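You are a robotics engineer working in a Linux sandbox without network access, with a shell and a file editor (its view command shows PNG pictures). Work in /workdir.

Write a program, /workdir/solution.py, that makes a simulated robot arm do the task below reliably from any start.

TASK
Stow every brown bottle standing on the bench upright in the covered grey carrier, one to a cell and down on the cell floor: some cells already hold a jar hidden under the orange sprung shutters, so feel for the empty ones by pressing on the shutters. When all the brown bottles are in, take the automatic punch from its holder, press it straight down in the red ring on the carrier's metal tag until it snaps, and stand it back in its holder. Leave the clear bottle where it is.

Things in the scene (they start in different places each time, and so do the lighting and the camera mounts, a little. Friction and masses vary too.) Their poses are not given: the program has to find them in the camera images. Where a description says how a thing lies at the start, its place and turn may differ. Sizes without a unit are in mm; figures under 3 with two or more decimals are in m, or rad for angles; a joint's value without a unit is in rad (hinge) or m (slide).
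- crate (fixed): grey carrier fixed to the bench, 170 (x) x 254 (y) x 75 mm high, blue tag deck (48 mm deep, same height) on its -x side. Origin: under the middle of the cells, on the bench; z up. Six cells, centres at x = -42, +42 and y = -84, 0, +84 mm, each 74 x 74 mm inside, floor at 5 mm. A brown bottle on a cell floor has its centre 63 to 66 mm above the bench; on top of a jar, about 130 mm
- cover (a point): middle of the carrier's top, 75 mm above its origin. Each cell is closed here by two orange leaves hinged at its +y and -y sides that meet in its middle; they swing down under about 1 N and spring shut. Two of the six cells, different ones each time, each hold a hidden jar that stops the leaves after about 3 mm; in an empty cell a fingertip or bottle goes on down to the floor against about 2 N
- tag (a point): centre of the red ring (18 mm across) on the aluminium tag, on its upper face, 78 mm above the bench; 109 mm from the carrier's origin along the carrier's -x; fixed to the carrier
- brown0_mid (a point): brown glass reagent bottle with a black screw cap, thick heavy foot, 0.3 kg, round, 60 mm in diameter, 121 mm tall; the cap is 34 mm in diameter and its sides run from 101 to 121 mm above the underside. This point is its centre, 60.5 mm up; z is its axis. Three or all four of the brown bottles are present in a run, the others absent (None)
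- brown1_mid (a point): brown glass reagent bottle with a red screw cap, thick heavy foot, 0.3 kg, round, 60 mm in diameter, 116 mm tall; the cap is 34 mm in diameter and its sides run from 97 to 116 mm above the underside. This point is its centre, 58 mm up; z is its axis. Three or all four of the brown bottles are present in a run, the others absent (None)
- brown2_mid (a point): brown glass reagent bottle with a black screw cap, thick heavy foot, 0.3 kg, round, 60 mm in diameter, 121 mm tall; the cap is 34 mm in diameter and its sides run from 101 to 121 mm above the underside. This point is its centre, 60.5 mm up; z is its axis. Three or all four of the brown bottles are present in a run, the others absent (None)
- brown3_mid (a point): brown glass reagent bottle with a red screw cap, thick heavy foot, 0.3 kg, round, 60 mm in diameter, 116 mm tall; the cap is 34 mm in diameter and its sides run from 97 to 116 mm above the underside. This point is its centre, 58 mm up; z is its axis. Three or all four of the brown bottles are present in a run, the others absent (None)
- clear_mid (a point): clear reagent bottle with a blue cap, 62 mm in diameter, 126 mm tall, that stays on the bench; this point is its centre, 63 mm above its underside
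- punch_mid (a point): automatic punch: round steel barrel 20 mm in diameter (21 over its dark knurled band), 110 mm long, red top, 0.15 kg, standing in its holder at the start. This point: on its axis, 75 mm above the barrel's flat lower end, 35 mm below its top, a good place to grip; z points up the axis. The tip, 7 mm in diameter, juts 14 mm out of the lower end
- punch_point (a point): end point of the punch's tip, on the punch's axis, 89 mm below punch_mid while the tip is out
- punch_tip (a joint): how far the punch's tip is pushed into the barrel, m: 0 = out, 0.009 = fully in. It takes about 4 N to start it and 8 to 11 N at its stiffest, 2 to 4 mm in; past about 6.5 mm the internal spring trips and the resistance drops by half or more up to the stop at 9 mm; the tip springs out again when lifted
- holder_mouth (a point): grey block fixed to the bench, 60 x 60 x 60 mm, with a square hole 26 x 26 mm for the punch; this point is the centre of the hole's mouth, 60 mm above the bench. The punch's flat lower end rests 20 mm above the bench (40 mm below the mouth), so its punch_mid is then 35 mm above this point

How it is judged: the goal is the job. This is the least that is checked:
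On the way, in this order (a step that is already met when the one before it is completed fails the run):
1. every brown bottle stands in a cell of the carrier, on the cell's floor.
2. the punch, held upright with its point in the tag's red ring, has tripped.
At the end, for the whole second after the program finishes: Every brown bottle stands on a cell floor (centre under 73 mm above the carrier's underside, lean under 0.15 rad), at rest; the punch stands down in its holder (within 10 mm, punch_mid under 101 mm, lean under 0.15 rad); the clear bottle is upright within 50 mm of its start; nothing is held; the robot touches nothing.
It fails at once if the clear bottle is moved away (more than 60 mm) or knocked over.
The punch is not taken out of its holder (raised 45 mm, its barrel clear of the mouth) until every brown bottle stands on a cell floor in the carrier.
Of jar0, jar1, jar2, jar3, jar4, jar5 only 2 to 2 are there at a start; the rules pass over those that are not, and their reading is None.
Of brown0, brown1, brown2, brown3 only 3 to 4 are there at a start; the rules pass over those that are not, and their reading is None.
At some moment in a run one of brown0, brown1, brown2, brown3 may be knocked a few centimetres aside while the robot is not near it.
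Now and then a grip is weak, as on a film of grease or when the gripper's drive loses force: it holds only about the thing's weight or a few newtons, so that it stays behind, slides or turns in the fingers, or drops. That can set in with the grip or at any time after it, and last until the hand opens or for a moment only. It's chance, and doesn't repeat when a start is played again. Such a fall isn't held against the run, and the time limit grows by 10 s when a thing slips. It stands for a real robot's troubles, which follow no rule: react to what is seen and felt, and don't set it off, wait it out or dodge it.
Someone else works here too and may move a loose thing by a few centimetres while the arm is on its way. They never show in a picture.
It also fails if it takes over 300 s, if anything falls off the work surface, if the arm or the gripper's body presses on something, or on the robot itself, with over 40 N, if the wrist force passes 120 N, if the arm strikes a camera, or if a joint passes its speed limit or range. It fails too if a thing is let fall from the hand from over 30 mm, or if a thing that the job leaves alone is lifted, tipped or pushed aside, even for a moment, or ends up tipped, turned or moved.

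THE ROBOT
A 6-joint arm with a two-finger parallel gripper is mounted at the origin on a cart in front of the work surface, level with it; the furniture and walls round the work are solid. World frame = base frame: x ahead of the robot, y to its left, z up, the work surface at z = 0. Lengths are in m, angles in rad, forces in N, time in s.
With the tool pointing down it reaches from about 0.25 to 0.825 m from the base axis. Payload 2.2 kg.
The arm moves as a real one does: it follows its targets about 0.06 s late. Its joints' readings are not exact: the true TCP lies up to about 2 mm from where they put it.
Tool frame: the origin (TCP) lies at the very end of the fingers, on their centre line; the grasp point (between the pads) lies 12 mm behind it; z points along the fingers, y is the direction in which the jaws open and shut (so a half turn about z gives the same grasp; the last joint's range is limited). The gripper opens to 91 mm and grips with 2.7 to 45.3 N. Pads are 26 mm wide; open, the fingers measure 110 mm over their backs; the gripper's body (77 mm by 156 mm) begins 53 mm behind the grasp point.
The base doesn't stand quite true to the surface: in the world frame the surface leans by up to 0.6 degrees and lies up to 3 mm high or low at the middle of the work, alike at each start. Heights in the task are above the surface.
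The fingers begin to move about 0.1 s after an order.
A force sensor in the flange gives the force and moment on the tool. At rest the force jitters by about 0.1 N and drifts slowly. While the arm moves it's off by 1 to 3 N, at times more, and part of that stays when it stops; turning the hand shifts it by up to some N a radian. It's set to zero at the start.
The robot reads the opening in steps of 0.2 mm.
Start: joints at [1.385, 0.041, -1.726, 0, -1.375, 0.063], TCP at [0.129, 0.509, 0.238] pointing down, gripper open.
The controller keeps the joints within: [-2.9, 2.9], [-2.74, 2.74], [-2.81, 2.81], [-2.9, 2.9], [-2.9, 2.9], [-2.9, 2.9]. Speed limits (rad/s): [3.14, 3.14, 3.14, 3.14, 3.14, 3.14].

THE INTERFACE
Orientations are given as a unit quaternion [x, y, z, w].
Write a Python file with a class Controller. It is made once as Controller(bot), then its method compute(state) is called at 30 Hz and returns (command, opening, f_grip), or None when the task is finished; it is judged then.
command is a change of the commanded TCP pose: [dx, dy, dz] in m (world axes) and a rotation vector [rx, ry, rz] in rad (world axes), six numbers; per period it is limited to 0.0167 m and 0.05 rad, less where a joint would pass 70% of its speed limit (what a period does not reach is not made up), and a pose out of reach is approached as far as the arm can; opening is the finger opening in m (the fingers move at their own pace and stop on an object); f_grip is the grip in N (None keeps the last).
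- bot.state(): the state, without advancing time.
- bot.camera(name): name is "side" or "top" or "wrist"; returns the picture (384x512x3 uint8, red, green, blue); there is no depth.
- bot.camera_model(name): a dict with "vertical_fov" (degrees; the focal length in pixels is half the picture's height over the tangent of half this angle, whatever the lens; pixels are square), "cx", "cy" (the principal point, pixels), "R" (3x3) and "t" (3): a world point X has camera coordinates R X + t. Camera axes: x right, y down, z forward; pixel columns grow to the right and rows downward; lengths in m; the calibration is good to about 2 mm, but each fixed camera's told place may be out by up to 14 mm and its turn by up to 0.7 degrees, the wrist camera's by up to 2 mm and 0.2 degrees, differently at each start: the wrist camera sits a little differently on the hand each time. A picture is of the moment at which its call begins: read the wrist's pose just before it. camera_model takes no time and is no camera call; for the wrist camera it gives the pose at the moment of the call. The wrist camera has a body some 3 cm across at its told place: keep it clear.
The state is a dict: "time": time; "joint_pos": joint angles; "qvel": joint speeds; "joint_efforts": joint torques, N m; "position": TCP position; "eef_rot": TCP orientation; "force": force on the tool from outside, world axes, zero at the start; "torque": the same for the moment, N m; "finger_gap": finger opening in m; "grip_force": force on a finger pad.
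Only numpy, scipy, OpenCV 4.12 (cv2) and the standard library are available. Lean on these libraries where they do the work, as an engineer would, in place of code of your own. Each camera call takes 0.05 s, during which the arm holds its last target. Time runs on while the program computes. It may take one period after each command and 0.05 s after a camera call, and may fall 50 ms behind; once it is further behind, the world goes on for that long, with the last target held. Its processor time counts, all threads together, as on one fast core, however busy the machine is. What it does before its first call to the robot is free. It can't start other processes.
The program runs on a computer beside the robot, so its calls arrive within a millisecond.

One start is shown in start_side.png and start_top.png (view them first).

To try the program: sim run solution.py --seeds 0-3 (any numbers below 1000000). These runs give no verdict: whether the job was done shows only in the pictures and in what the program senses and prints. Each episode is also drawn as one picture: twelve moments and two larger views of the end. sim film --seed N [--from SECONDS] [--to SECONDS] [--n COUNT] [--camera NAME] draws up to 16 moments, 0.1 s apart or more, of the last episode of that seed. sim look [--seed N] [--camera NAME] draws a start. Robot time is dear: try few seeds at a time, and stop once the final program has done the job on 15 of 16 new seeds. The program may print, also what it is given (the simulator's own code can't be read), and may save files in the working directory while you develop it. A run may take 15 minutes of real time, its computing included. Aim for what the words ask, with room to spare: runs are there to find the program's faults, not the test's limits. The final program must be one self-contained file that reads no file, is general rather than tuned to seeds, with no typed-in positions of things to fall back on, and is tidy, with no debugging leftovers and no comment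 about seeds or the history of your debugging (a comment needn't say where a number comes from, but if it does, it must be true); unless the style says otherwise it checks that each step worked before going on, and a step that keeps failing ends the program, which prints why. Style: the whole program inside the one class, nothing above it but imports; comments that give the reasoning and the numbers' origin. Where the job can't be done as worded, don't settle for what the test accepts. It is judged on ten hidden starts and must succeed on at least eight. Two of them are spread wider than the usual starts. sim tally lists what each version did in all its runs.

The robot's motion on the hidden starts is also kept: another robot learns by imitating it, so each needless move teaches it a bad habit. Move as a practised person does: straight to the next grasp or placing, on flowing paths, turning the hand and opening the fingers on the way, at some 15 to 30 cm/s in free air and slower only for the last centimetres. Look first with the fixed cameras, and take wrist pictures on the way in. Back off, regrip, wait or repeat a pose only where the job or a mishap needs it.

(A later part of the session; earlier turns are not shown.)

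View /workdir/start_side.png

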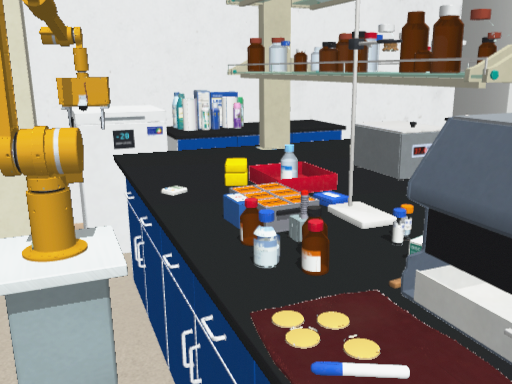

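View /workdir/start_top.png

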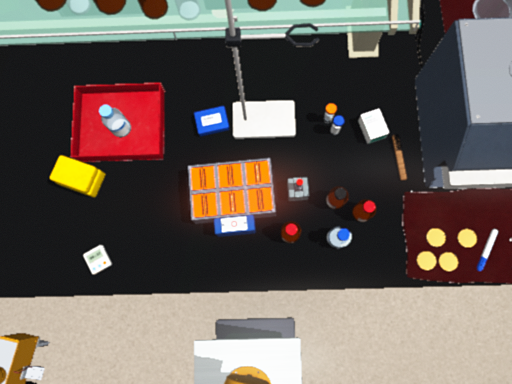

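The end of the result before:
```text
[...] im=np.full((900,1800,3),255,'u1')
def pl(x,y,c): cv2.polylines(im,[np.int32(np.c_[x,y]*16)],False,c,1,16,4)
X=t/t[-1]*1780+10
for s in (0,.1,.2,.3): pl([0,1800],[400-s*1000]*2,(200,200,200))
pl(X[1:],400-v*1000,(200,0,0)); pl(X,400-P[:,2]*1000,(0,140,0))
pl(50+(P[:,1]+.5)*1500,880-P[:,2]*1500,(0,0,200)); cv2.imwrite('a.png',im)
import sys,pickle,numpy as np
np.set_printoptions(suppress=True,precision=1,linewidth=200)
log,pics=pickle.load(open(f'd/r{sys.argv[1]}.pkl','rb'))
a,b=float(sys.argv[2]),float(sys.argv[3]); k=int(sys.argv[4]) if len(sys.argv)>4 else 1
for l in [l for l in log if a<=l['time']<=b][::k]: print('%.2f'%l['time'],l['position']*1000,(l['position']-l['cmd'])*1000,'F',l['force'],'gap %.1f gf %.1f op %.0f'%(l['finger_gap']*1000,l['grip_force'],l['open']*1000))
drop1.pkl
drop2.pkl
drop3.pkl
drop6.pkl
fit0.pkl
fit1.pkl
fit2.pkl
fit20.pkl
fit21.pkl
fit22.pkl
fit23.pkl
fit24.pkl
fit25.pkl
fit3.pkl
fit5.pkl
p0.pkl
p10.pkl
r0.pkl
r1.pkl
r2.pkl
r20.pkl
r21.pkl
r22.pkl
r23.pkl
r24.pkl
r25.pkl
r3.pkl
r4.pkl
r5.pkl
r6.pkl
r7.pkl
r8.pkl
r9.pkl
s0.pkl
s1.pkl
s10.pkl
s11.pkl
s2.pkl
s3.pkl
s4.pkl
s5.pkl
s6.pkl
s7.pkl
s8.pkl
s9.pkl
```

```bash
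cd /workdir && cat -n solution.py | sed -n 247,320p
```

```bash
cd /workdir && cat -n solution.py | sed -n 560,850p
```

```bash
cd /workdir && cat -n solution.py | sed -n '850,$p'
```

```text
   247	    def _carry_punch(self, xy, height):
   248	        """Carry the punch's point to just above a place. Returns a view from the way in.
   249	
   250	        The punch can slide far down a weak grip and still be held, so its hang is measured
   251	        again whenever the pads' force dips, and once more before arriving."""
   252	        for _ in range(2 * self.TRIES):
   253	            self._carry(xy, height, 0.011)
   254	            pad, dipped = self.state["grip_force"], False
   255	            while len(self.plan) > 14 and not dipped:
   256	                yield
   257	                pad, dipped = self.state["grip_force"], self.state["grip_force"] < 0.92 * pad - 0.5
   258	            if dipped:
   259	                yield from self._brake()
   260	            view = self._view("wrist")
   261	            if abs(self._track_slide(view)) < 0.004 and not dipped:
   262	                return view
   263	            yield from self._brake()
   264	        raise RuntimeError("the punch keeps sliding in the fingers")
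   265	
   266	    # ------------------------------------------------------------------ gripping
   267	
   268	    def _home_in(self, thing, track):
   269	        """Fly to above a standing thing, correcting the aim from wrist pictures on the way."""
   270	        self.width = thing.width
   271	        self._route(np.r_[thing.foot[:2], self.bench + self.HOVER, 0, 0], 0.0, 0.04)
   272	        # The first look, some 5 cm out, catches a thing that has been moved; a finger often hides
   273	        # part of it then, so the fine aim is left to the second. The rest are for when that fails.
   274	        for look, left in enumerate((12, 6, 2, 0, 0, 0)):
   275	            yield from self._run(left)
   276	            xy = track(self._view("wrist"), thing)
   277	            if xy is None:
   278	                if look == 2:  # a wider view
   279	                    self._move(np.r_[self._goal()[:2], self.bench + 0.22], self.LIFT_SPEED)
   280	                continue
   281	            error = np.linalg.norm(xy - self._goal()[:2])
   282	            if look > 0 or error > 0.01:
   283	                thing.foot[:2] = xy
   284	                self._move(xy, 0.15, ramp=0.25)
   285	            if look > 0 and error < 0.01:
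   286	                return
   287	        thing.fallen = True
   288	        raise self.Mishap("it does not stand where it was expected")
   289	
   290	    def _grasp(self, thing, z, track):
   291	        self._move(np.r_[thing.foot[:2], z], 0.13)
   292	        yield from self._close(thing)
   293	        # Seen by the same camera as its destination, the thing's place in the hand cancels that
   294	        # camera's mounting error.
   295	        xy = track(self._view("wrist"), thing)
   296	        if xy is not None:
   297	            if np.linalg.norm(xy - self.state["position"][:2]) > 0.008:
   298	                thing.foot[:2], self.held = xy, None
   299	                raise self.Mishap("it sits at the edge of the pads")
   300	            self.hang[:2] = xy - self.state["position"][:2]
   301	
   302	    def _close(self, thing):
   303	        """Finish the approach and shut the fingers, which take some 0.3 s to arrive."""
   304	        self.zero = self.state["force"][2]
   305	        if (yield from self._run(4, self.CONTACT)):
   306	            raise self.Mishap("the fingers ran into something")
   307	        self.shut, free, firm = True, [self.state["force"][2]], 0
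   308	        for _ in range(self.RATE):
   309	            yield
   310	            if self.state["grip_force"] < 0.5:
   311	                free.append(self.state["force"][2])
   312	            firm += self.state["grip_force"] > 1.0
   313	            if firm == 2:
   314	                break
   315	        if abs(self.state["finger_gap"] - self.width) > 0.005:
   316	            raise self.Mishap(f"the fingers stopped at {self.state['finger_gap'] * 1000:.0f} mm")
   317	        self.zero = np.median(free[-5:])
   318	        self.held, self.hang, thing.touched = thing, thing.foot - self.state["position"], True
   319	
   320	    def _release(self):
```

```text
   560	            if np.any(points[:, 2] < self.bench + self._skyline(points[:, :2], margin)):
   561	                return False
   562	        return True
   563	
   564	    def _follow(self, joints, *poses):
   565	        """The joint angles after moving through the poses, or None if the arm cannot do so."""
   566	        joints = np.array(joints)
   567	        for start, end in zip(poses, poses[1:]):
   568	            for pose in np.linspace(start, end, 3 + int(6 * np.abs(end - start).max()))[1:]:
   569	                wanted = self._orientation(pose).as_matrix() * [-1, -1, 1]  # the last link's frame
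   570	                for _ in range(3):
   571	                    point, frame, axes, pivots = np.zeros(3), np.eye(3), [], []
   572	                    for angle, (axis, link) in zip(joints, self.CHAIN):
   573	                        axes.append(frame @ axis)
   574	                        pivots.append(point)
   575	                        frame = frame @ cv2.Rodrigues(np.multiply(axis, angle))[0]
   576	                        point = point + frame @ link
   577	                    error = np.r_[pose[:3] - point, cv2.Rodrigues(wanted @ frame.T)[0].ravel()]
   578	                    jacobian = np.c_[np.cross(axes, point - np.array(pivots)), axes].T
   579	                    joints = joints + np.linalg.lstsq(jacobian, error, rcond=1e-3)[0]
   580	                # Off the joint limits, off the straight wrist (where joints 4 and 6 would race),
   581	                # and with the wrist no farther out than the work itself.
   582	                if (np.abs(error).max() > 0.005 or np.abs(joints).max() > 2.72 or abs(joints[4]) < 0.38
   583	                        or np.linalg.norm(pivots[4][:2]) > 0.78):
   584	                    return None
   585	        return joints
   586	
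   587	    # ------------------------------------------------------------------ motion
   588	
   589	    def _orientation(self, pose):
   590	        return Rotation.from_euler("ZX", pose[3:5]) * self.DOWN
   591	
   592	    def _goal(self):
   593	        return self.pose + self.plan.sum(axis=0)
   594	
   595	    def _stroke(self, change, speed, ramp):
   596	        """The steps of one move: constant speed, eased in and out over `ramp` seconds."""
   597	        seconds = max(np.linalg.norm(change[:3]) / speed, np.linalg.norm(change[3:]) / self.TURN_SPEED)
   598	        weights = np.convolve(np.ones(max(1, int(np.ceil(seconds * self.RATE)))), np.hanning(int(ramp * self.RATE) + 2)[1:-1])
   599	        return np.outer(weights / weights.sum(), change)
   600	
   601	    @staticmethod
   602	    def _overlay(plan, stroke, delay=0):
   603	        plan = np.pad(plan, ((0, max(0, delay + len(stroke) - len(plan))), (0, 0)))
   604	        plan[delay:delay + len(stroke)] += stroke
   605	        return plan
   606	
   607	    def _move(self, goal, speed, ramp=0.35):
   608	        """Start a straight move to the goal now. Coordinates left off its end stay as planned."""
   609	        change = np.zeros(5)
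   610	        change[:len(goal)] = goal - self._goal()[:len(goal)]
   611	        self.plan = self._overlay(self.plan, self._stroke(change, speed, ramp))
   612	
   613	    def _lower(self, height, speed, ramp=0.25):
   614	        """Move the held thing's lower end straight to a height above the bench."""
   615	        self._move(np.r_[self._goal()[:2], self.bench + height - self.hang[2]], speed, ramp)
   616	
   617	    def _carry(self, xy, height, radius):
   618	        goal = np.r_[np.r_[xy, self.bench + height] - self.hang, self._goal()[3:]]
   619	        self._route(goal, -self.hang[2], radius + np.linalg.norm(self.hang[:2]))
   620	
   621	    def _route(self, goal, hang, radius):
   622	        """Up, across and down to the goal, the three strokes overlapping as far as the things in
   623	        the way allow. The load reaches `hang` below the TCP and `radius` around it."""
   624	        start = self._goal()
   625	
   626	        def floor(xy):
   627	            return self.bench + hang + self._skyline(xy, radius + 0.012, start[:2]) + 0.01
   628	
   629	        def clear(plan):
   630	            path = self.pose + np.cumsum(plan, axis=0)
   631	            # Straight up from the start and straight down to the goal is always free.
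   632	            path = path[np.minimum(*(np.linalg.norm(path[:, :2] - end[:2], axis=1) for end in (start, goal))) > 0.002]
   633	            return np.all(path[:, 2] >= np.minimum(floor(path[:, :2]), height - 0.001))
   634	
   635	        height = goal[2]
   636	        if np.linalg.norm(goal[:2] - start[:2]) > 0.002:
   637	            height = max(height, floor(np.linspace(start[:2], goal[:2], 80)).max() + 0.01)
   638	        plan = self._overlay(self.plan, self._stroke(np.r_[0, 0, height - start[2], 0, 0], self.LIFT_SPEED, 0.4))
   639	        across = self._stroke((goal - start) * [1, 1, 0, 1, 1], self.SPEED, 0.4)
   640	        delay = next((d for d in range(0, len(plan), 2) if clear(self._overlay(plan, across, d))), len(plan))
   641	        plan = self._overlay(plan, across, delay)
   642	        down = self._stroke(np.r_[0, 0, goal[2] - height, 0, 0], self.LIFT_SPEED, 0.35)
   643	        delays = range(max(0, len(plan) - len(down)), len(plan), 2)
   644	        self.plan = self._overlay(plan, down, next((d for d in delays if clear(self._overlay(plan, down, d))), len(plan)))
   645	
   646	    def _skyline(self, xy, radius, start=None):
   647	        """The height of the tallest known thing within `radius` of each point.
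   648	
   649	        For a route from `start`, loose things get 25 mm more in case they have been moved since
   650	        last seen, but never so much that moving away from one counts as too close."""
   651	        x, y = self._in_carrier(xy, self.carrier).T
   652	        # The carrier's handles add some 8 mm to its length; in pictures the deck is 125 mm wide.
   653	        height = self.TAG_HEIGHT * ((np.abs(x) < 0.085 + radius) & (np.abs(y) < 0.135 + radius)
   654	                                    | (np.abs(x - self.TAG[0]) < 0.024 + radius) & (np.abs(y) < 0.063 + radius))
   655	        posts = [(self._on_carrier(cell), 0.028 + radius, self.TALLEST_BOTTLE)
   656	                 for cell, state in zip(self.CELLS, self.cells) if state == "bottle"]
   657	        posts.append((self.holder, 0.043 + radius, self.HOLDER_HEIGHT))  # to its corners
   658	        if self.punch is not self.held and not self.punch.fallen:
   659	            posts.append((self.holder, 0.015 + radius, self.PUNCH_SEAT + self.PUNCH_LENGTH))
   660	        for thing in self.bottles + self.others:
   661	            if thing is not self.held and not thing.fallen:
   662	                reach = 0.031 + radius
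   663	                if start is not None:
   664	                    reach = np.clip(np.linalg.norm(thing.foot[:2] - start) - 0.002, reach, reach + 0.025)
   665	                posts.append((thing.foot[:2], reach, self.TALLEST_BOTTLE))
   666	        for centre, reach, top in posts:
   667	            height = np.maximum(height, top * (np.linalg.norm(xy - centre, axis=1) < reach))
   668	        return height
   669	
   670	    def _run(self, left=0, limit=None):
   671	        """Follow the plan until `left` periods remain. With a force limit: True if stopped by it."""
   672	        while len(self.plan) > left:
   673	            yield
   674	            if limit is not None and self._stopped(limit):
   675	                return True
   676	        return False
   677	
   678	    def _stopped(self, limit):
   679	        force = self.state["force"]
   680	        # 25 N from any side is far beyond the sensor's error and the shutters' push.
   681	        if force[2] - self.zero < limit and np.linalg.norm(force) < 25:
   682	            return False
   683	        # The arm lags its target: take that lead back so that it does not press on.
   684	        self.plan = self._stroke(np.r_[self.state["position"] - self.pose[:3], 0, 0] * 0.7, np.inf, 0.1)
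   685	        return True
   686	
   687	    def _press(self, height, speed, xy=None, limit=CONTACT):
   688	        """Creep down until the held thing's lower end is at `height`; True if stopped before.
   689	
   690	        Joint friction holds the arm up to 7 mm above its target and 3 mm to one side of it. So
   691	        the target leads by that much, and given `xy`, the sideways part is trimmed out."""
   692	        self._lower(height - 0.009, speed, 0.15)
   693	        trim = np.zeros(2)
   694	        while len(self.plan) and self._foot_height() > height:
   695	            if xy is not None and np.linalg.norm(self._goal()[:2] - self.pose[:2]) < 1e-4:
   696	                wanted = np.clip(trim + 0.1 * (xy - self.hang[:2] - self.state["position"][:2]), -0.003, 0.003)
   697	                self.plan[0, :2] += wanted - trim
   698	                trim = wanted
   699	            yield
   700	            if self._stopped(limit):
   701	                return True
   702	        self.plan = self.plan[:2]
   703	        return False
   704	
   705	    def _brake(self):
   706	        self.plan = np.outer(np.linspace(0.85, 0, 7), self.plan[:1].sum(axis=0))
   707	        yield from self._run()
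   708	
   709	    # ------------------------------------------------------------------ pictures
   710	
   711	    def _view(self, name):
   712	        """Take a picture. Returns the camera's geometry and a mask for each colour of interest.
   713	
   714	        The colour tests are ratios, because the light, the shadows and the exposure all vary."""
   715	        state, model = self.bot.state(), self.bot.camera_model(name)
   716	        image = self.bot.camera(name)
   717	        focal = image.shape[0] / 2 / np.tan(np.radians(model["vertical_fov"]) / 2)
   718	        lens = np.array([[focal, 0, model["cx"]], [0, focal, model["cy"]], [0, 0, 1]])
   719	        rotation = np.array(model["R"])
   720	        origin = -rotation.T @ model["t"] + np.r_[self.shift * (name == "top"), 0]
   721	        r, g, b = cv2.split(image.astype(np.float32))
   722	        warm, yellow = r - b, g - b  # yellow / warm: 0 for red, 0.3 for the glass, 0.6 for shutters
   723	        grey = np.abs(warm) < 0.25 * g
   724	        dark = np.median(g[::4, ::4][(grey & (g < 120))[::4, ::4]])  # the black bench
   725	        brown = (warm > 0.45 * r) & (yellow > 0.17 * warm) & (yellow < 0.5 * warm)
   726	        masks = dict(
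   727	            brown=brown & ((warm > 25) & (r < 170) if name == "top" else warm > 14),
   728	            # Overexposed, red turns pink.
   729	            red=(warm > 25) & ((r > 1.6 * g) & (yellow < 0.08 * warm) | (r > 250) & (yellow < 0.2 * warm)),
   730	            orange=(r > 90) & (warm > 0.35 * r) & (yellow > 0.2 * warm),
   731	            blue=(b > 80) & (b > 1.8 * r),
   732	            steel=grey & (g > 1.7 * dark),
   733	            black=(r < 3 * dark) & (warm < 0.4 * r) & (b < 3 * dark))
   734	        view = SimpleNamespace(matrix=lens @ rotation, origin=origin, focal=focal, tcp=np.array(state["position"]),
   735	                               open=np.ones(r.shape, np.uint8), **{k: m.astype(np.uint8) for k, m in masks.items()})
   736	        if self.carrier is not None:
   737	            # Shaded shutters have the glass's hue, but are over 4 times as bright as the bench.
   738	            corners = [np.r_[self._on_carrier((x, y)), self.bench + self.COVER] for x in (-0.09, 0.09) for y in (-0.132, 0.132)]
   739	            view.brown[(self._fill(view, self._project(view, corners)) > 0) & (r > 3.8 * dark)] = 0
   740	        if name == "wrist":
   741	            # The hand hides the bottom sixth of the picture, and the fingers, which thicken from
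   742	            # 8 mm at the tip to 24 mm, some more.
   743	            view.open[320:] = 0
   744	            half, tool = state["finger_gap"] / 2, Rotation.from_quat(state["eef_rot"])
   745	            for side in (-1, 1):
   746	                finger = [(x * width, side * (half + y), -z) for x in (-1, 1) for width, y, z in
   747	                          ((0.012, -0.001, -0.002), (0.012, 0.008, -0.002), (0.016, -0.001, 0.058), (0.016, 0.024, 0.058))]
   748	                view.open &= 1 - self._fill(view, self._project(view, view.tcp + tool.apply(finger)))
   749	        return view
   750	
   751	    @staticmethod
   752	    def _project(view, points):
   753	        pixels = (np.atleast_2d(points) - view.origin) @ view.matrix.T
   754	        return pixels[:, :2] / np.maximum(pixels[:, 2:], 0.01)
   755	
   756	    @staticmethod
   757	    def _on_plane(view, pixels, z):
   758	        pixels = np.atleast_2d(pixels)
   759	        rays = np.c_[pixels, np.ones(len(pixels))] @ np.linalg.inv(view.matrix).T
   760	        return view.origin[:2] + rays[:, :2] * (z - view.origin[2]) / rays[:, 2:]
   761	
   762	    def _triangulate(self, views, pixels):
   763	        guess = np.r_[self._on_plane(views[0], pixels[0], self.bench)[0], self.bench]
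   764	        return least_squares(lambda point: np.ravel([self._project(v, point)[0] - p for v, p in zip(views, pixels)]), guess).x
   765	
   766	    def _map(self, view, mask, height, corner, size, step=MAP_STEP):
   767	        """The mask as seen from straight above, if all it shows were `height` over the bench."""
   768	        plane = np.c_[[step, 0, 0], [0, step, 0], np.r_[corner, self.bench + height] - view.origin]
   769	        return cv2.warpPerspective(mask.astype(np.float32), view.matrix @ plane, size, flags=cv2.INTER_LINEAR | cv2.WARP_INVERSE_MAP)
   770	
   771	    @staticmethod
   772	    def _fill(view, pixels):
   773	        return cv2.fillConvexPoly(np.zeros_like(view.open), cv2.convexHull(np.round(pixels).astype(np.int32)), 1)
   774	
   775	    @staticmethod
   776	    def _edges(mask, shown=1):
   777	        """Points on the mask's border, half way between pixels, where `shown` is set."""
   778	        mask = cv2.medianBlur(mask, 3)
   779	        upright = np.argwhere((np.diff(mask, axis=1, append=mask[:, -1:]) != 0) & shown)
   780	        level = np.argwhere((np.diff(mask, axis=0, append=mask[-1:]) != 0) & shown)
   781	        return np.r_[upright + [0, 0.5], level + [0.5, 0]][:, ::-1]
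   782	
   783	    def _blobs(self, view, mask, height):
   784	        """Each patch of the mask as (xy, area), if it lies `height` over the bench."""
   785	        for contour in cv2.findContours(mask, cv2.RETR_EXTERNAL, cv2.CHAIN_APPROX_SIMPLE)[0]:
   786	            hull = cv2.convexHull(contour)
   787	            moments = cv2.moments(hull)
   788	            if moments["m00"] > 10:
   789	                centre = np.array([moments["m10"], moments["m01"]]) / moments["m00"]
   790	                xy, right, below = self._on_plane(view, centre + [[0, 0], [1, 0], [0, 1]], self.bench + height)
   791	                pixels = moments["m00"] + cv2.arcLength(hull, True) / 2  # with the border pixels
   792	                yield xy, pixels * abs(np.linalg.det([right - xy, below - xy]))
   793	
   794	    def _outline(self, view, foot, axis, rings):
   795	        """The outline in the picture of a convex round body, given as (radius, height) rings."""
   796	        angles = np.linspace(0, 2 * np.pi, 20, endpoint=False)
   797	        x, y, z = axis
   798	        # Two directions square to the axis, which never points straight down.
   799	        square = np.array([[1 - x * x / (1 + z), -x * y / (1 + z), -x], [-x * y / (1 + z), 1 - y * y / (1 + z), -y]])
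   800	        circle = np.c_[np.cos(angles), np.sin(angles)] @ square
   801	        pixels = self._project(view, np.vstack([foot + radius * circle + height * axis for radius, height in rings]))
   802	        return pixels[cv2.convexHull(pixels.astype(np.float32), returnPoints=False)[:, 0]]
   803	
   804	    @staticmethod
   805	    def _outside(outline, pixels):
   806	        """How far each pixel lies outside a convex outline; negative inside."""
   807	        sides = np.roll(outline, -1, axis=0) - outline
   808	        normals = sides[:, ::-1] * [1, -1] / np.linalg.norm(sides, axis=1)[:, None]
   809	        return (pixels @ normals.T - (normals * outline).sum(axis=1)).max(axis=1)
   810	
   811	    @staticmethod
   812	    def _refine(distance, guess, points, gates):
   813	        """Fit a model to the edge points within each gate in turn. Returns it and its inliers."""
   814	        for gate in gates:
   815	            near = points[np.abs(distance(guess, points)) < gate]
   816	            if len(near) < 10:
   817	                return guess, 0
   818	            guess = least_squares(distance, guess, args=(near[::1 + len(near) // 250],), loss="cauchy",
   819	                                  f_scale=gate / 3, x_scale="jac", ftol=1e-3, max_nfev=10).x
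   820	        return guess, int(np.sum(np.abs(distance(guess, near)) < gate / 2))
   821	
   822	    # ------------------------------------------------------------------ seeing the carrier
   823	
   824	    @staticmethod
   825	    def _in_carrier(xy, pose):
   826	        c, s = np.cos(pose[3]), np.sin(pose[3])
   827	        return (xy - pose[:2]) @ np.array([[c, -s], [s, c]])
   828	
   829	    def _on_carrier(self, local):
   830	        c, s = np.cos(self.carrier[3]), np.sin(self.carrier[3])
   831	        return self.carrier[:2] + np.array([[c, -s], [s, c]]) @ local
   832	
   833	    def _off_shutters(self, xy, pose):
   834	        """Distance outside the nearest cell's orange square, which measures 70.2 mm in pictures."""
   835	        x, y = self._in_carrier(xy, pose).T
   836	        return np.maximum(np.abs(np.abs(x) - 0.042), np.abs(y - 0.084 * np.clip(np.round(y / 0.084), -1, 1))) - 0.0351
   837	
   838	    def _match_carrier(self, view, middle, yaws):
   839	        """Slide a template of the six squares over the orange near `middle`: (score, pose)."""
   840	        step, half, slack = 0.004, 40, 14
   841	        corner = middle - step * (half + slack)
   842	        orange = self._map(view, view.orange & view.open, self.COVER, corner, (2 * (half + slack) + 1,) * 2, step)
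   843	        grid = step * (np.indices((2 * half + 1,) * 2)[::-1].reshape(2, -1).T - half)
   844	        matches = []
   845	        for yaw in yaws:
   846	            distance = self._off_shutters(grid, np.r_[0, 0, 0, yaw]).reshape(2 * half + 1, -1)
   847	            inside, around = distance < 0, (distance > 0) & (distance < 0.02)
   848	            template = (inside / inside.sum() - around / around.sum()).astype(np.float32)
   849	            _, score, _, place = cv2.minMaxLoc(cv2.matchTemplate(orange, template, cv2.TM_CCORR))
   850	            matches.append((score, np.r_[corner + step * (np.array(place) + half), self.bench, yaw]))
```

```text
   850	            matches.append((score, np.r_[corner + step * (np.array(place) + half), self.bench, yaw]))
   851	        return max(matches, key=lambda match: match[0])
   852	
   853	    def _find_carrier(self, view):
   854	        corner, step = self.MAP_CORNER, 0.01
   855	        density = cv2.blur(self._map(view, view.orange, self.COVER, corner, (65, 120), step), (21, 21), borderType=cv2.BORDER_CONSTANT)
   856	        score, pose = self._match_carrier(view, corner + step * np.array(cv2.minMaxLoc(density)[3]), np.arange(-1.56, 1.6, 0.12))
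   857	        if score < 0.4:
   858	            raise RuntimeError("the top camera does not find the carrier")
   859	        fit, _ = self._refine(lambda q, xy: self._off_shutters(xy, np.insert(q, 2, 0)), np.delete(pose, 2),
   860	                              self._on_plane(view, self._edges(view.orange, view.open), self.COVER), (0.008, 0.004))
   861	        pose = np.insert(fit, 2, 0)
   862	        # The squares look the same after a half turn; the blue deck tells the two apart.
   863	        x, y = self._in_carrier(self._on_plane(view, np.argwhere(view.blue)[:, ::-1], self.COVER), pose).T
   864	        deck = [np.sum((np.abs(side * x - self.TAG[0]) < 0.024) & (np.abs(y) < 0.055)) for side in (1, -1)]
   865	        return pose + [0, 0, 0, np.pi * (deck[1] > 3 * deck[0])]
   866	
   867	    def _measure_carrier(self, view):
   868	        """The carrier's pose from the shutters' edges; their scale gives the bench's height."""
   869	        _, pose = self._match_carrier(view, self.carrier[:2], [self.carrier[3]])
   870	        pose, inliers = self._refine(lambda q, pixels: self._off_shutters(self._on_plane(view, pixels, q[2] + self.COVER), q),
   871	                                     pose, self._edges(view.orange, view.open), (0.006, 0.002))
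   872	        return pose if inliers > 700 and abs(pose[2]) < 0.012 else None  # a whole view has some 1900
   873	
   874	    def _track_ring(self, view, expected):
   875	        """The red ring's centre; the carrier's geometry gives it too, if the punch hides it."""
   876	        points = self._on_plane(view, np.argwhere(view.red & view.open)[:, ::-1], self.bench + self.TAG_HEIGHT)
   877	        centre, inliers = self._refine(lambda q, xy: np.linalg.norm(xy - q, axis=1) - 0.008, expected, points, (0.004, 0.003))
   878	        return centre if inliers > 60 and np.linalg.norm(centre - expected) < 0.005 else expected
   879	
   880	    # ------------------------------------------------------------------ seeing the bottles
   881	
   882	    def _bottle_outlines(self, view, foot, axis, height):
   883	        """Glass and cap. The shoulder starts 45 mm below the top, as measured in wrist pictures."""
   884	        return (self._outline(view, foot, axis, ((0.0295, 0.002), (0.03, height - 0.045), (0.014, height - 0.016))),
   885	                self._outline(view, foot, axis, ((0.017, height - 0.016), (0.017, height))))
   886	
   887	    def _off_glass(self, view, foot, axis, height, pixels):
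   888	        """Distance outside the visible glass. Only the glass is fitted, as a black cap can be
   889	        the very shade of the bench; the cap shows as the bite it takes out of the glass."""
   890	        body, cap = self._bottle_outlines(view, foot, axis, height)
   891	        return np.maximum(self._outside(body, pixels), -self._outside(cap, pixels))
   892	
   893	    def _glass_mask(self, view, foot, axis, height):
   894	        body, cap = self._bottle_outlines(view, foot, axis, height)
   895	        return self._fill(view, body) & (1 - self._fill(view, cap)) & view.open
   896	
   897	    def _brown_spots(self, view, corner, size):
   898	        """Places where a bottle-wide column is largely brown, the brownest first."""
   899	        disc = cv2.getStructuringElement(cv2.MORPH_ELLIPSE, (19, 19)).astype(np.float32)
   900	        brown = sum(self._map(view, view.brown & view.open, height, corner, size) for height in (0.01, 0.04, 0.07))
   901	        score = cv2.filter2D(brown / 3, -1, disc / disc.sum(), borderType=cv2.BORDER_CONSTANT)
   902	        spots = []
   903	        while len(spots) < 8 and score.max() > 0.25:
   904	            place = cv2.minMaxLoc(score)[3]
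   905	            cv2.circle(score, place, 17, 0, -1)  # bottles stand at least 60 mm apart
   906	            spots.append(corner + self.MAP_STEP * np.array(place))
   907	        return spots
   908	
   909	    def _fit_standing(self, view, xy, edges, height):
   910	        """Fit a bottle standing on the bench near xy: (xy, height), or None if it is not one."""
   911	        scale = view.focal / np.linalg.norm(np.r_[xy, 0.06] - view.origin)  # pixels per metre
   912	        edges = edges[np.linalg.norm(edges - self._project(view, np.r_[xy, 0.05]), axis=1) < 0.08 * scale]
   913	
   914	        def distance(q, pixels):
   915	            return self._off_glass(view, np.r_[q, self.bench], self.UP, height, pixels)
   916	
   917	        xy, _ = self._refine(distance, xy, edges, (0.015 * scale,))
   918	        cap = self._fill(view, self._bottle_outlines(view, np.r_[xy, self.bench], self.UP, height)[1]) & view.open
   919	        if cap.sum() > 3e-4 * scale ** 2:  # a third of the cap shows
   920	            height = self.RED_HEIGHT if cv2.mean(view.red, cap)[0] > 0.4 else self.BLACK_HEIGHT
   921	        xy, inliers = self._refine(distance, xy, edges, (max(2.5, 0.004 * scale),))
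   922	        glass = self._glass_mask(view, np.r_[xy, self.bench], self.UP, height)
   923	        # The white label can take a third off both the brown area and the outline.
   924	        filled = cv2.mean(view.brown, glass)[0]
   925	        traced = inliers / max(len(self._edges(glass, view.open)), 0.15 * scale)
   926	        return (xy, height) if filled > 0.5 and traced > 0.45 and cv2.mean(view.brown, cap)[0] < 0.3 else None
   927	
   928	    def _track_bottle(self, view, bottle):
   929	        edges, expected = self._edges(view.brown, view.open), bottle.foot[:2]
   930	        spots = [] if bottle is self.held else self._brown_spots(view, expected - 0.09, (60, 60))
   931	        for spot in [expected] + sorted(spots, key=lambda xy: np.linalg.norm(xy - expected))[:2]:
   932	            fit = self._fit_standing(view, spot, edges, bottle.height)
   933	            if fit and min(self.bottles, key=lambda b: np.linalg.norm(b.foot[:2] - fit[0])) is bottle:
   934	                bottle.height = fit[1]
   935	                return fit[0]
   936	        return None
   937	
   938	    def _survey(self, view):
   939	        """Update the loose things from a top picture. One that the arm hides keeps its place."""
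   940	        def merge(known, xy):
   941	            near = [thing for thing in known if np.linalg.norm(thing.foot[:2] - xy) < 0.07 and not any(thing is t for t in seen)]
   942	            thing = min(near, key=lambda t: np.linalg.norm(t.foot[:2] - xy), default=None)
   943	            if thing:
   944	                thing.foot[:2] = xy
   945	                seen.append(thing)
   946	            return thing
   947	
   948	        def off_carrier(xy):
   949	            return np.any(np.abs(self._in_carrier(xy, self.carrier) + [0.024, 0]) > [0.109, 0.127])
   950	
   951	        self.bare |= self._map(view, view.black, 0.0, self.MAP_CORNER, self.MAP_SIZE) > 0.5
   952	        seen, edges = [], self._edges(view.brown, view.open)
   953	        for spot in filter(off_carrier, self._brown_spots(view, self.MAP_CORNER, self.MAP_SIZE)):
   954	            fit = self._fit_standing(view, spot, edges, self.BLACK_HEIGHT)
   955	            if fit and not merge(self.bottles, fit[0]) and len(self.bottles) + self.cells.count("bottle") < 4:
   956	                seen.append(self._thing("bottle", np.r_[fit[0], self.bench], fit[1], self.CAP_WIDTH))
   957	                self.bottles.append(seen[-1])
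   958	        for xy, area in self._blobs(view, view.blue, self.TALLEST_BOTTLE):
   959	            if 5e-4 < area < 2.2e-3 and off_carrier(xy) and not merge(self.others, xy):
   960	                seen.append(self._thing("blue cap", np.r_[xy, self.bench], self.TALLEST_BOTTLE))
   961	                self.others.append(seen[-1])
   962	
   963	    def _thing(self, name, foot, height, width=None):
   964	        return SimpleNamespace(name=name, foot=foot, axis=self.UP, height=height,
   965	                               width=width, fallen=False, touched=False)
   966	
   967	    # ------------------------------------------------------------------ seeing the punch
   968	
   969	    def _red_tops(self, view):
   970	        """Red patches the size of the punch's top (314 mm2), a third of a bottle cap's."""
   971	        return [xy for xy, area in self._blobs(view, view.red, self.PUNCH_SEAT + self.PUNCH_LENGTH) if 2e-4 < area < 6.5e-4]
   972	
   973	    def _find_punch(self, view):
   974	        def on_holder(xy):
   975	            block = self._outline(view, np.r_[xy, 0], self.UP, ((0.028, self.HOLDER_HEIGHT),))
   976	            return cv2.mean(view.steel, self._fill(view, block))[0]
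   977	
   978	        tops = [xy for xy in self._red_tops(view) if 0.25 < np.linalg.norm(xy) < 0.83 and on_holder(xy) > 0.4]
   979	        if not tops:
   980	            raise RuntimeError("the top camera does not find the punch")
   981	        return self._thing("punch", np.r_[max(tops, key=on_holder), self.PUNCH_SEAT], self.PUNCH_LENGTH, self.PUNCH_WIDTH)
   982	
   983	    def _off_top(self, view, point, pixels):
   984	        """Distance outside the red top (8 mm tall in pictures) of a punch upright on `point`."""
   985	        rings = ((0.0098, self.PUNCH_LENGTH - 0.008), (0.0098, self.PUNCH_LENGTH))
   986	        return self._outside(self._outline(view, point, self.UP, rings), pixels)
   987	
   988	    def _track_punch(self, view, punch):
   989	        xy = min(self._red_tops(view), key=lambda top: np.linalg.norm(top - punch.foot[:2]), default=punch.foot[:2])
   990	        xy, inliers = self._refine(lambda q, pixels: self._off_top(view, np.r_[q, punch.foot[2]], pixels),
   991	                                   xy, self._edges(view.red), (7.0, 3.0))
   992	        return xy if inliers > 60 and np.linalg.norm(xy - punch.foot[:2]) < (0.006 if punch.touched else 0.025) else None
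   993	
   994	    def _track_slide(self, view):
   995	        """Measure how far the held punch has slid along the fingers and take it into `hang`."""
   996	        edges, slides = self._edges(view.red), np.arange(-0.046, 0.025, 0.001)
   997	        votes = [np.sum(np.abs(self._off_top(view, view.tcp + self.hang + [0, 0, slide], edges)) < 2) for slide in slides]
   998	        slide = slides[np.argmax(votes)] if max(votes) > 50 else 0.0
   999	        self.hang[2] += slide
  1000	        return slide
  1001	
  1002	    # ------------------------------------------------------------------ seeing fallen things
  1003	
  1004	    def _hide_known(self, view, sought):
  1005	        """Mask out the bottles whose places are known, so that what remains is the one sought."""
  1006	        feet = [np.r_[self._on_carrier(cell), self.bench + self.FLOOR] for cell, state in zip(self.CELLS, self.cells) if state == "bottle"]
  1007	        feet += [bottle.foot for bottle in self.bottles if bottle is not sought]
  1008	        for foot in feet:
  1009	            stowed = foot[2] > self.bench + 0.004
  1010	            rings = ((0.04, 0.07), (0.036, 0.08), (0.021, 0.124)) if stowed else ((0.036, 0.0), (0.036, 0.08), (0.023, 0.124))
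  1011	            view.open &= 1 - self._fill(view, self._outline(view, foot, self.UP, rings))
  1012	        # Thin things are the shutters' stripes, the ring and the print on labels.
  1013	        for mask in (view.brown, view.red):
  1014	            mask[:] = cv2.morphologyEx(mask, cv2.MORPH_OPEN, np.ones((3, 3), np.uint8))
  1015	        return view
  1016	
  1017	    def _stray(self, thing, view):
  1018	        """Roughly where the view shows the sought thing: its glass, or the punch's red top."""
  1019	        if thing is self.punch:
  1020	            tops = [xy for xy, area in self._blobs(view, view.red & view.open, 0.04) if 0.8e-4 < area < 6e-4
  1021	                    and 0.25 < np.linalg.norm(xy) < 0.83]
  1022	            return min(tops, key=lambda xy: np.linalg.norm(xy - thing.foot[:2]), default=None)
  1023	        return next(iter(self._brown_spots(view, self.MAP_CORNER, self.MAP_SIZE)), None)
  1024	
  1025	    def _bottle_pose(self, views, bottle):
  1026	        """Fit a bottle at any lean to several views: (foot, axis) or None."""
  1027	        red = bottle.height == self.RED_HEIGHT
  1028	        centres, edges, rewards = [], [], []
  1029	        for index, view in enumerate(views):
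  1030	            xy = self._stray(bottle, view)
  1031	            if xy is None:
  1032	                return None
  1033	            near = self._fill(view, self._outline(view, np.r_[xy, self.bench + 0.04], self.UP, ((0.1, 0.0),)))
  1034	            _, patches = cv2.connectedComponents(cv2.dilate(view.brown & view.open & near, np.ones((7, 7))))
  1035	            view.brown &= patches == 1 + np.argmax(np.bincount(patches.ravel(), minlength=2)[1:])
  1036	            cap = (view.red if red else view.black) & near
  1037	            # The label is a hole in the glass: the hull spans it, and its edges are left out.
  1038	            glass = np.argwhere(view.brown & view.open)[:, ::-1]
  1039	            hull = self._fill(view, glass)
  1040	            label = cv2.erode(hull, np.ones((5, 5))) & (1 - cv2.dilate(cap, np.ones((5, 5))))
  1041	            centres.append(np.argwhere(hull).mean(axis=0)[::-1])
  1042	            edges += [(x, y, 2 * index) for x, y in self._edges(view.brown, view.open) if not label[int(y), int(x)]]
  1043	            edges += [(x, y, 2 * index + 1) for x, y in self._edges(cap * red, view.open)]
  1044	            # What a pixel is worth under the model's body, and under its cap.
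  1045	            rewards.append((np.select([view.brown > 0, hull > view.black, view.steel > view.black], [1, 0.5, 0], -1) * view.open,
  1046	                            np.where(cap, 1.5 if red else 0.5, -1) * view.open))
  1047	        edges, middle = np.array(edges), 0.045  # the glass's centroid, above the foot
  1048	
  1049	        def unpack(q):
  1050	            axis = cv2.Rodrigues(np.array([q[3], q[4], 0.0]))[0][:, 2]
  1051	            return q[:3] - middle * axis, axis
  1052	
  1053	        def distance(q, points):
  1054	            parts = []
  1055	            for index, view in enumerate(views):
  1056	                body, cap = self._bottle_outlines(view, *unpack(q), bottle.height)
  1057	                on_glass, on_cap = (points[points[:, 2] == 2 * index + part, :2] for part in (0, 1))
  1058	                parts += [np.maximum(self._outside(body, on_glass), -self._outside(cap, on_glass)), self._outside(cap, on_cap)]
  1059	            return np.concatenate(parts)
  1060	
  1061	        def score(q):
  1062	            total = 0.0
  1063	            for view, (under_body, under_cap) in zip(views, rewards):
  1064	                body, cap = (self._fill(view, outline) > 0 for outline in self._bottle_outlines(view, *unpack(q), bottle.height))
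  1065	                total += under_body[body & ~cap].sum() + under_cap[cap].sum()
  1066	            return total / sum(np.maximum(under_body, 0).sum() for under_body, _ in rewards)
  1067	
  1068	        centre = self._triangulate(views, centres)
  1069	        starts = [np.r_[centre, lean * np.cos(turn), lean * np.sin(turn)] for lean, count in ((0, 1), (0.7, 8), (1.4, 10))
  1070	                  for turn in np.arange(count) * 2 * np.pi / count]
  1071	        rough = sorted((self._refine(distance, q, edges, (25.0, 10.0))[0] for q in starts), key=score)[-4:]
  1072	        best = max((self._refine(distance, q, edges, (6.0, 3.0))[0] for q in rough), key=score)
  1073	        if best[2] < self.bench + 0.05 and np.hypot(*best[3:]) > 1.3:
  1074	            # On its side on the bench it is level, which is surer than the fitted lean.
  1075	            def flat(q):
  1076	                return np.r_[q[:2], self.bench + 0.03, np.pi / 2 * np.cos(q[2]), np.pi / 2 * np.sin(q[2])]
  1077	
  1078	            best = flat(self._refine(lambda q, points: distance(flat(q), points), np.r_[best[:2], np.arctan2(best[4], best[3])], edges, (6.0,))[0])
  1079	        return unpack(best) if score(best) > 0.7 and best[2] > self.bench + 0.02 else None
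  1080	
  1081	    def _punch_pose(self, views, punch):
  1082	        """Triangulate the red top, then find the way the steel runs from it: (point, axis) or None."""
  1083	        tops = [self._stray(punch, view) for view in views]
  1084	        if any(xy is None for xy in tops):
  1085	            return None
  1086	        top = self._triangulate(views, [self._project(view, np.r_[xy, self.bench + 0.04])[0] for view, xy in zip(views, tops)])
  1087	        # On the bench it lies flat, its axis one radius up.
  1088	        flat = top[2] < self.bench + 0.02
  1089	        if flat:
  1090	            top[2] = self.bench + 0.0103
  1091	        leans, turns = (a.ravel() for a in np.meshgrid([np.pi / 2] if flat else np.arange(0, 1.9, 0.04), np.arange(0, 2 * np.pi, 0.02)))
  1092	        axes = np.c_[np.sin(leans) * np.cos(turns), np.sin(leans) * np.sin(turns), np.cos(leans)]
  1093	        score = np.zeros(len(axes))
  1094	        for view in views:
  1095	            steel = cv2.GaussianBlur(view.steel.astype(np.float32), (0, 0), 1.5)
  1096	            across = np.cross(axes, top - view.origin)
  1097	            across /= np.linalg.norm(across, axis=1)[:, None]
  1098	            # Steel within the barrel's 10 mm radius, none just beside it.
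  1099	            for along, (side, weight) in itertools.product(np.linspace(0.015, 0.1, 10), ((-0.013, -1), (-0.007, 1), (0, 1), (0.007, 1), (0.013, -1))):
  1100	                pixels = self._project(view, top - along * axes + side * across).astype(np.float32)
  1101	                score += weight * cv2.remap(steel, pixels[:, None], None, cv2.INTER_LINEAR)[:, 0] / (30 * len(views))
  1102	        axis = axes[np.argmax(score)]
  1103	        return (top - (self.PUNCH_LENGTH - 0.004) * axis, axis) if score.max() > 0.4 else None
```

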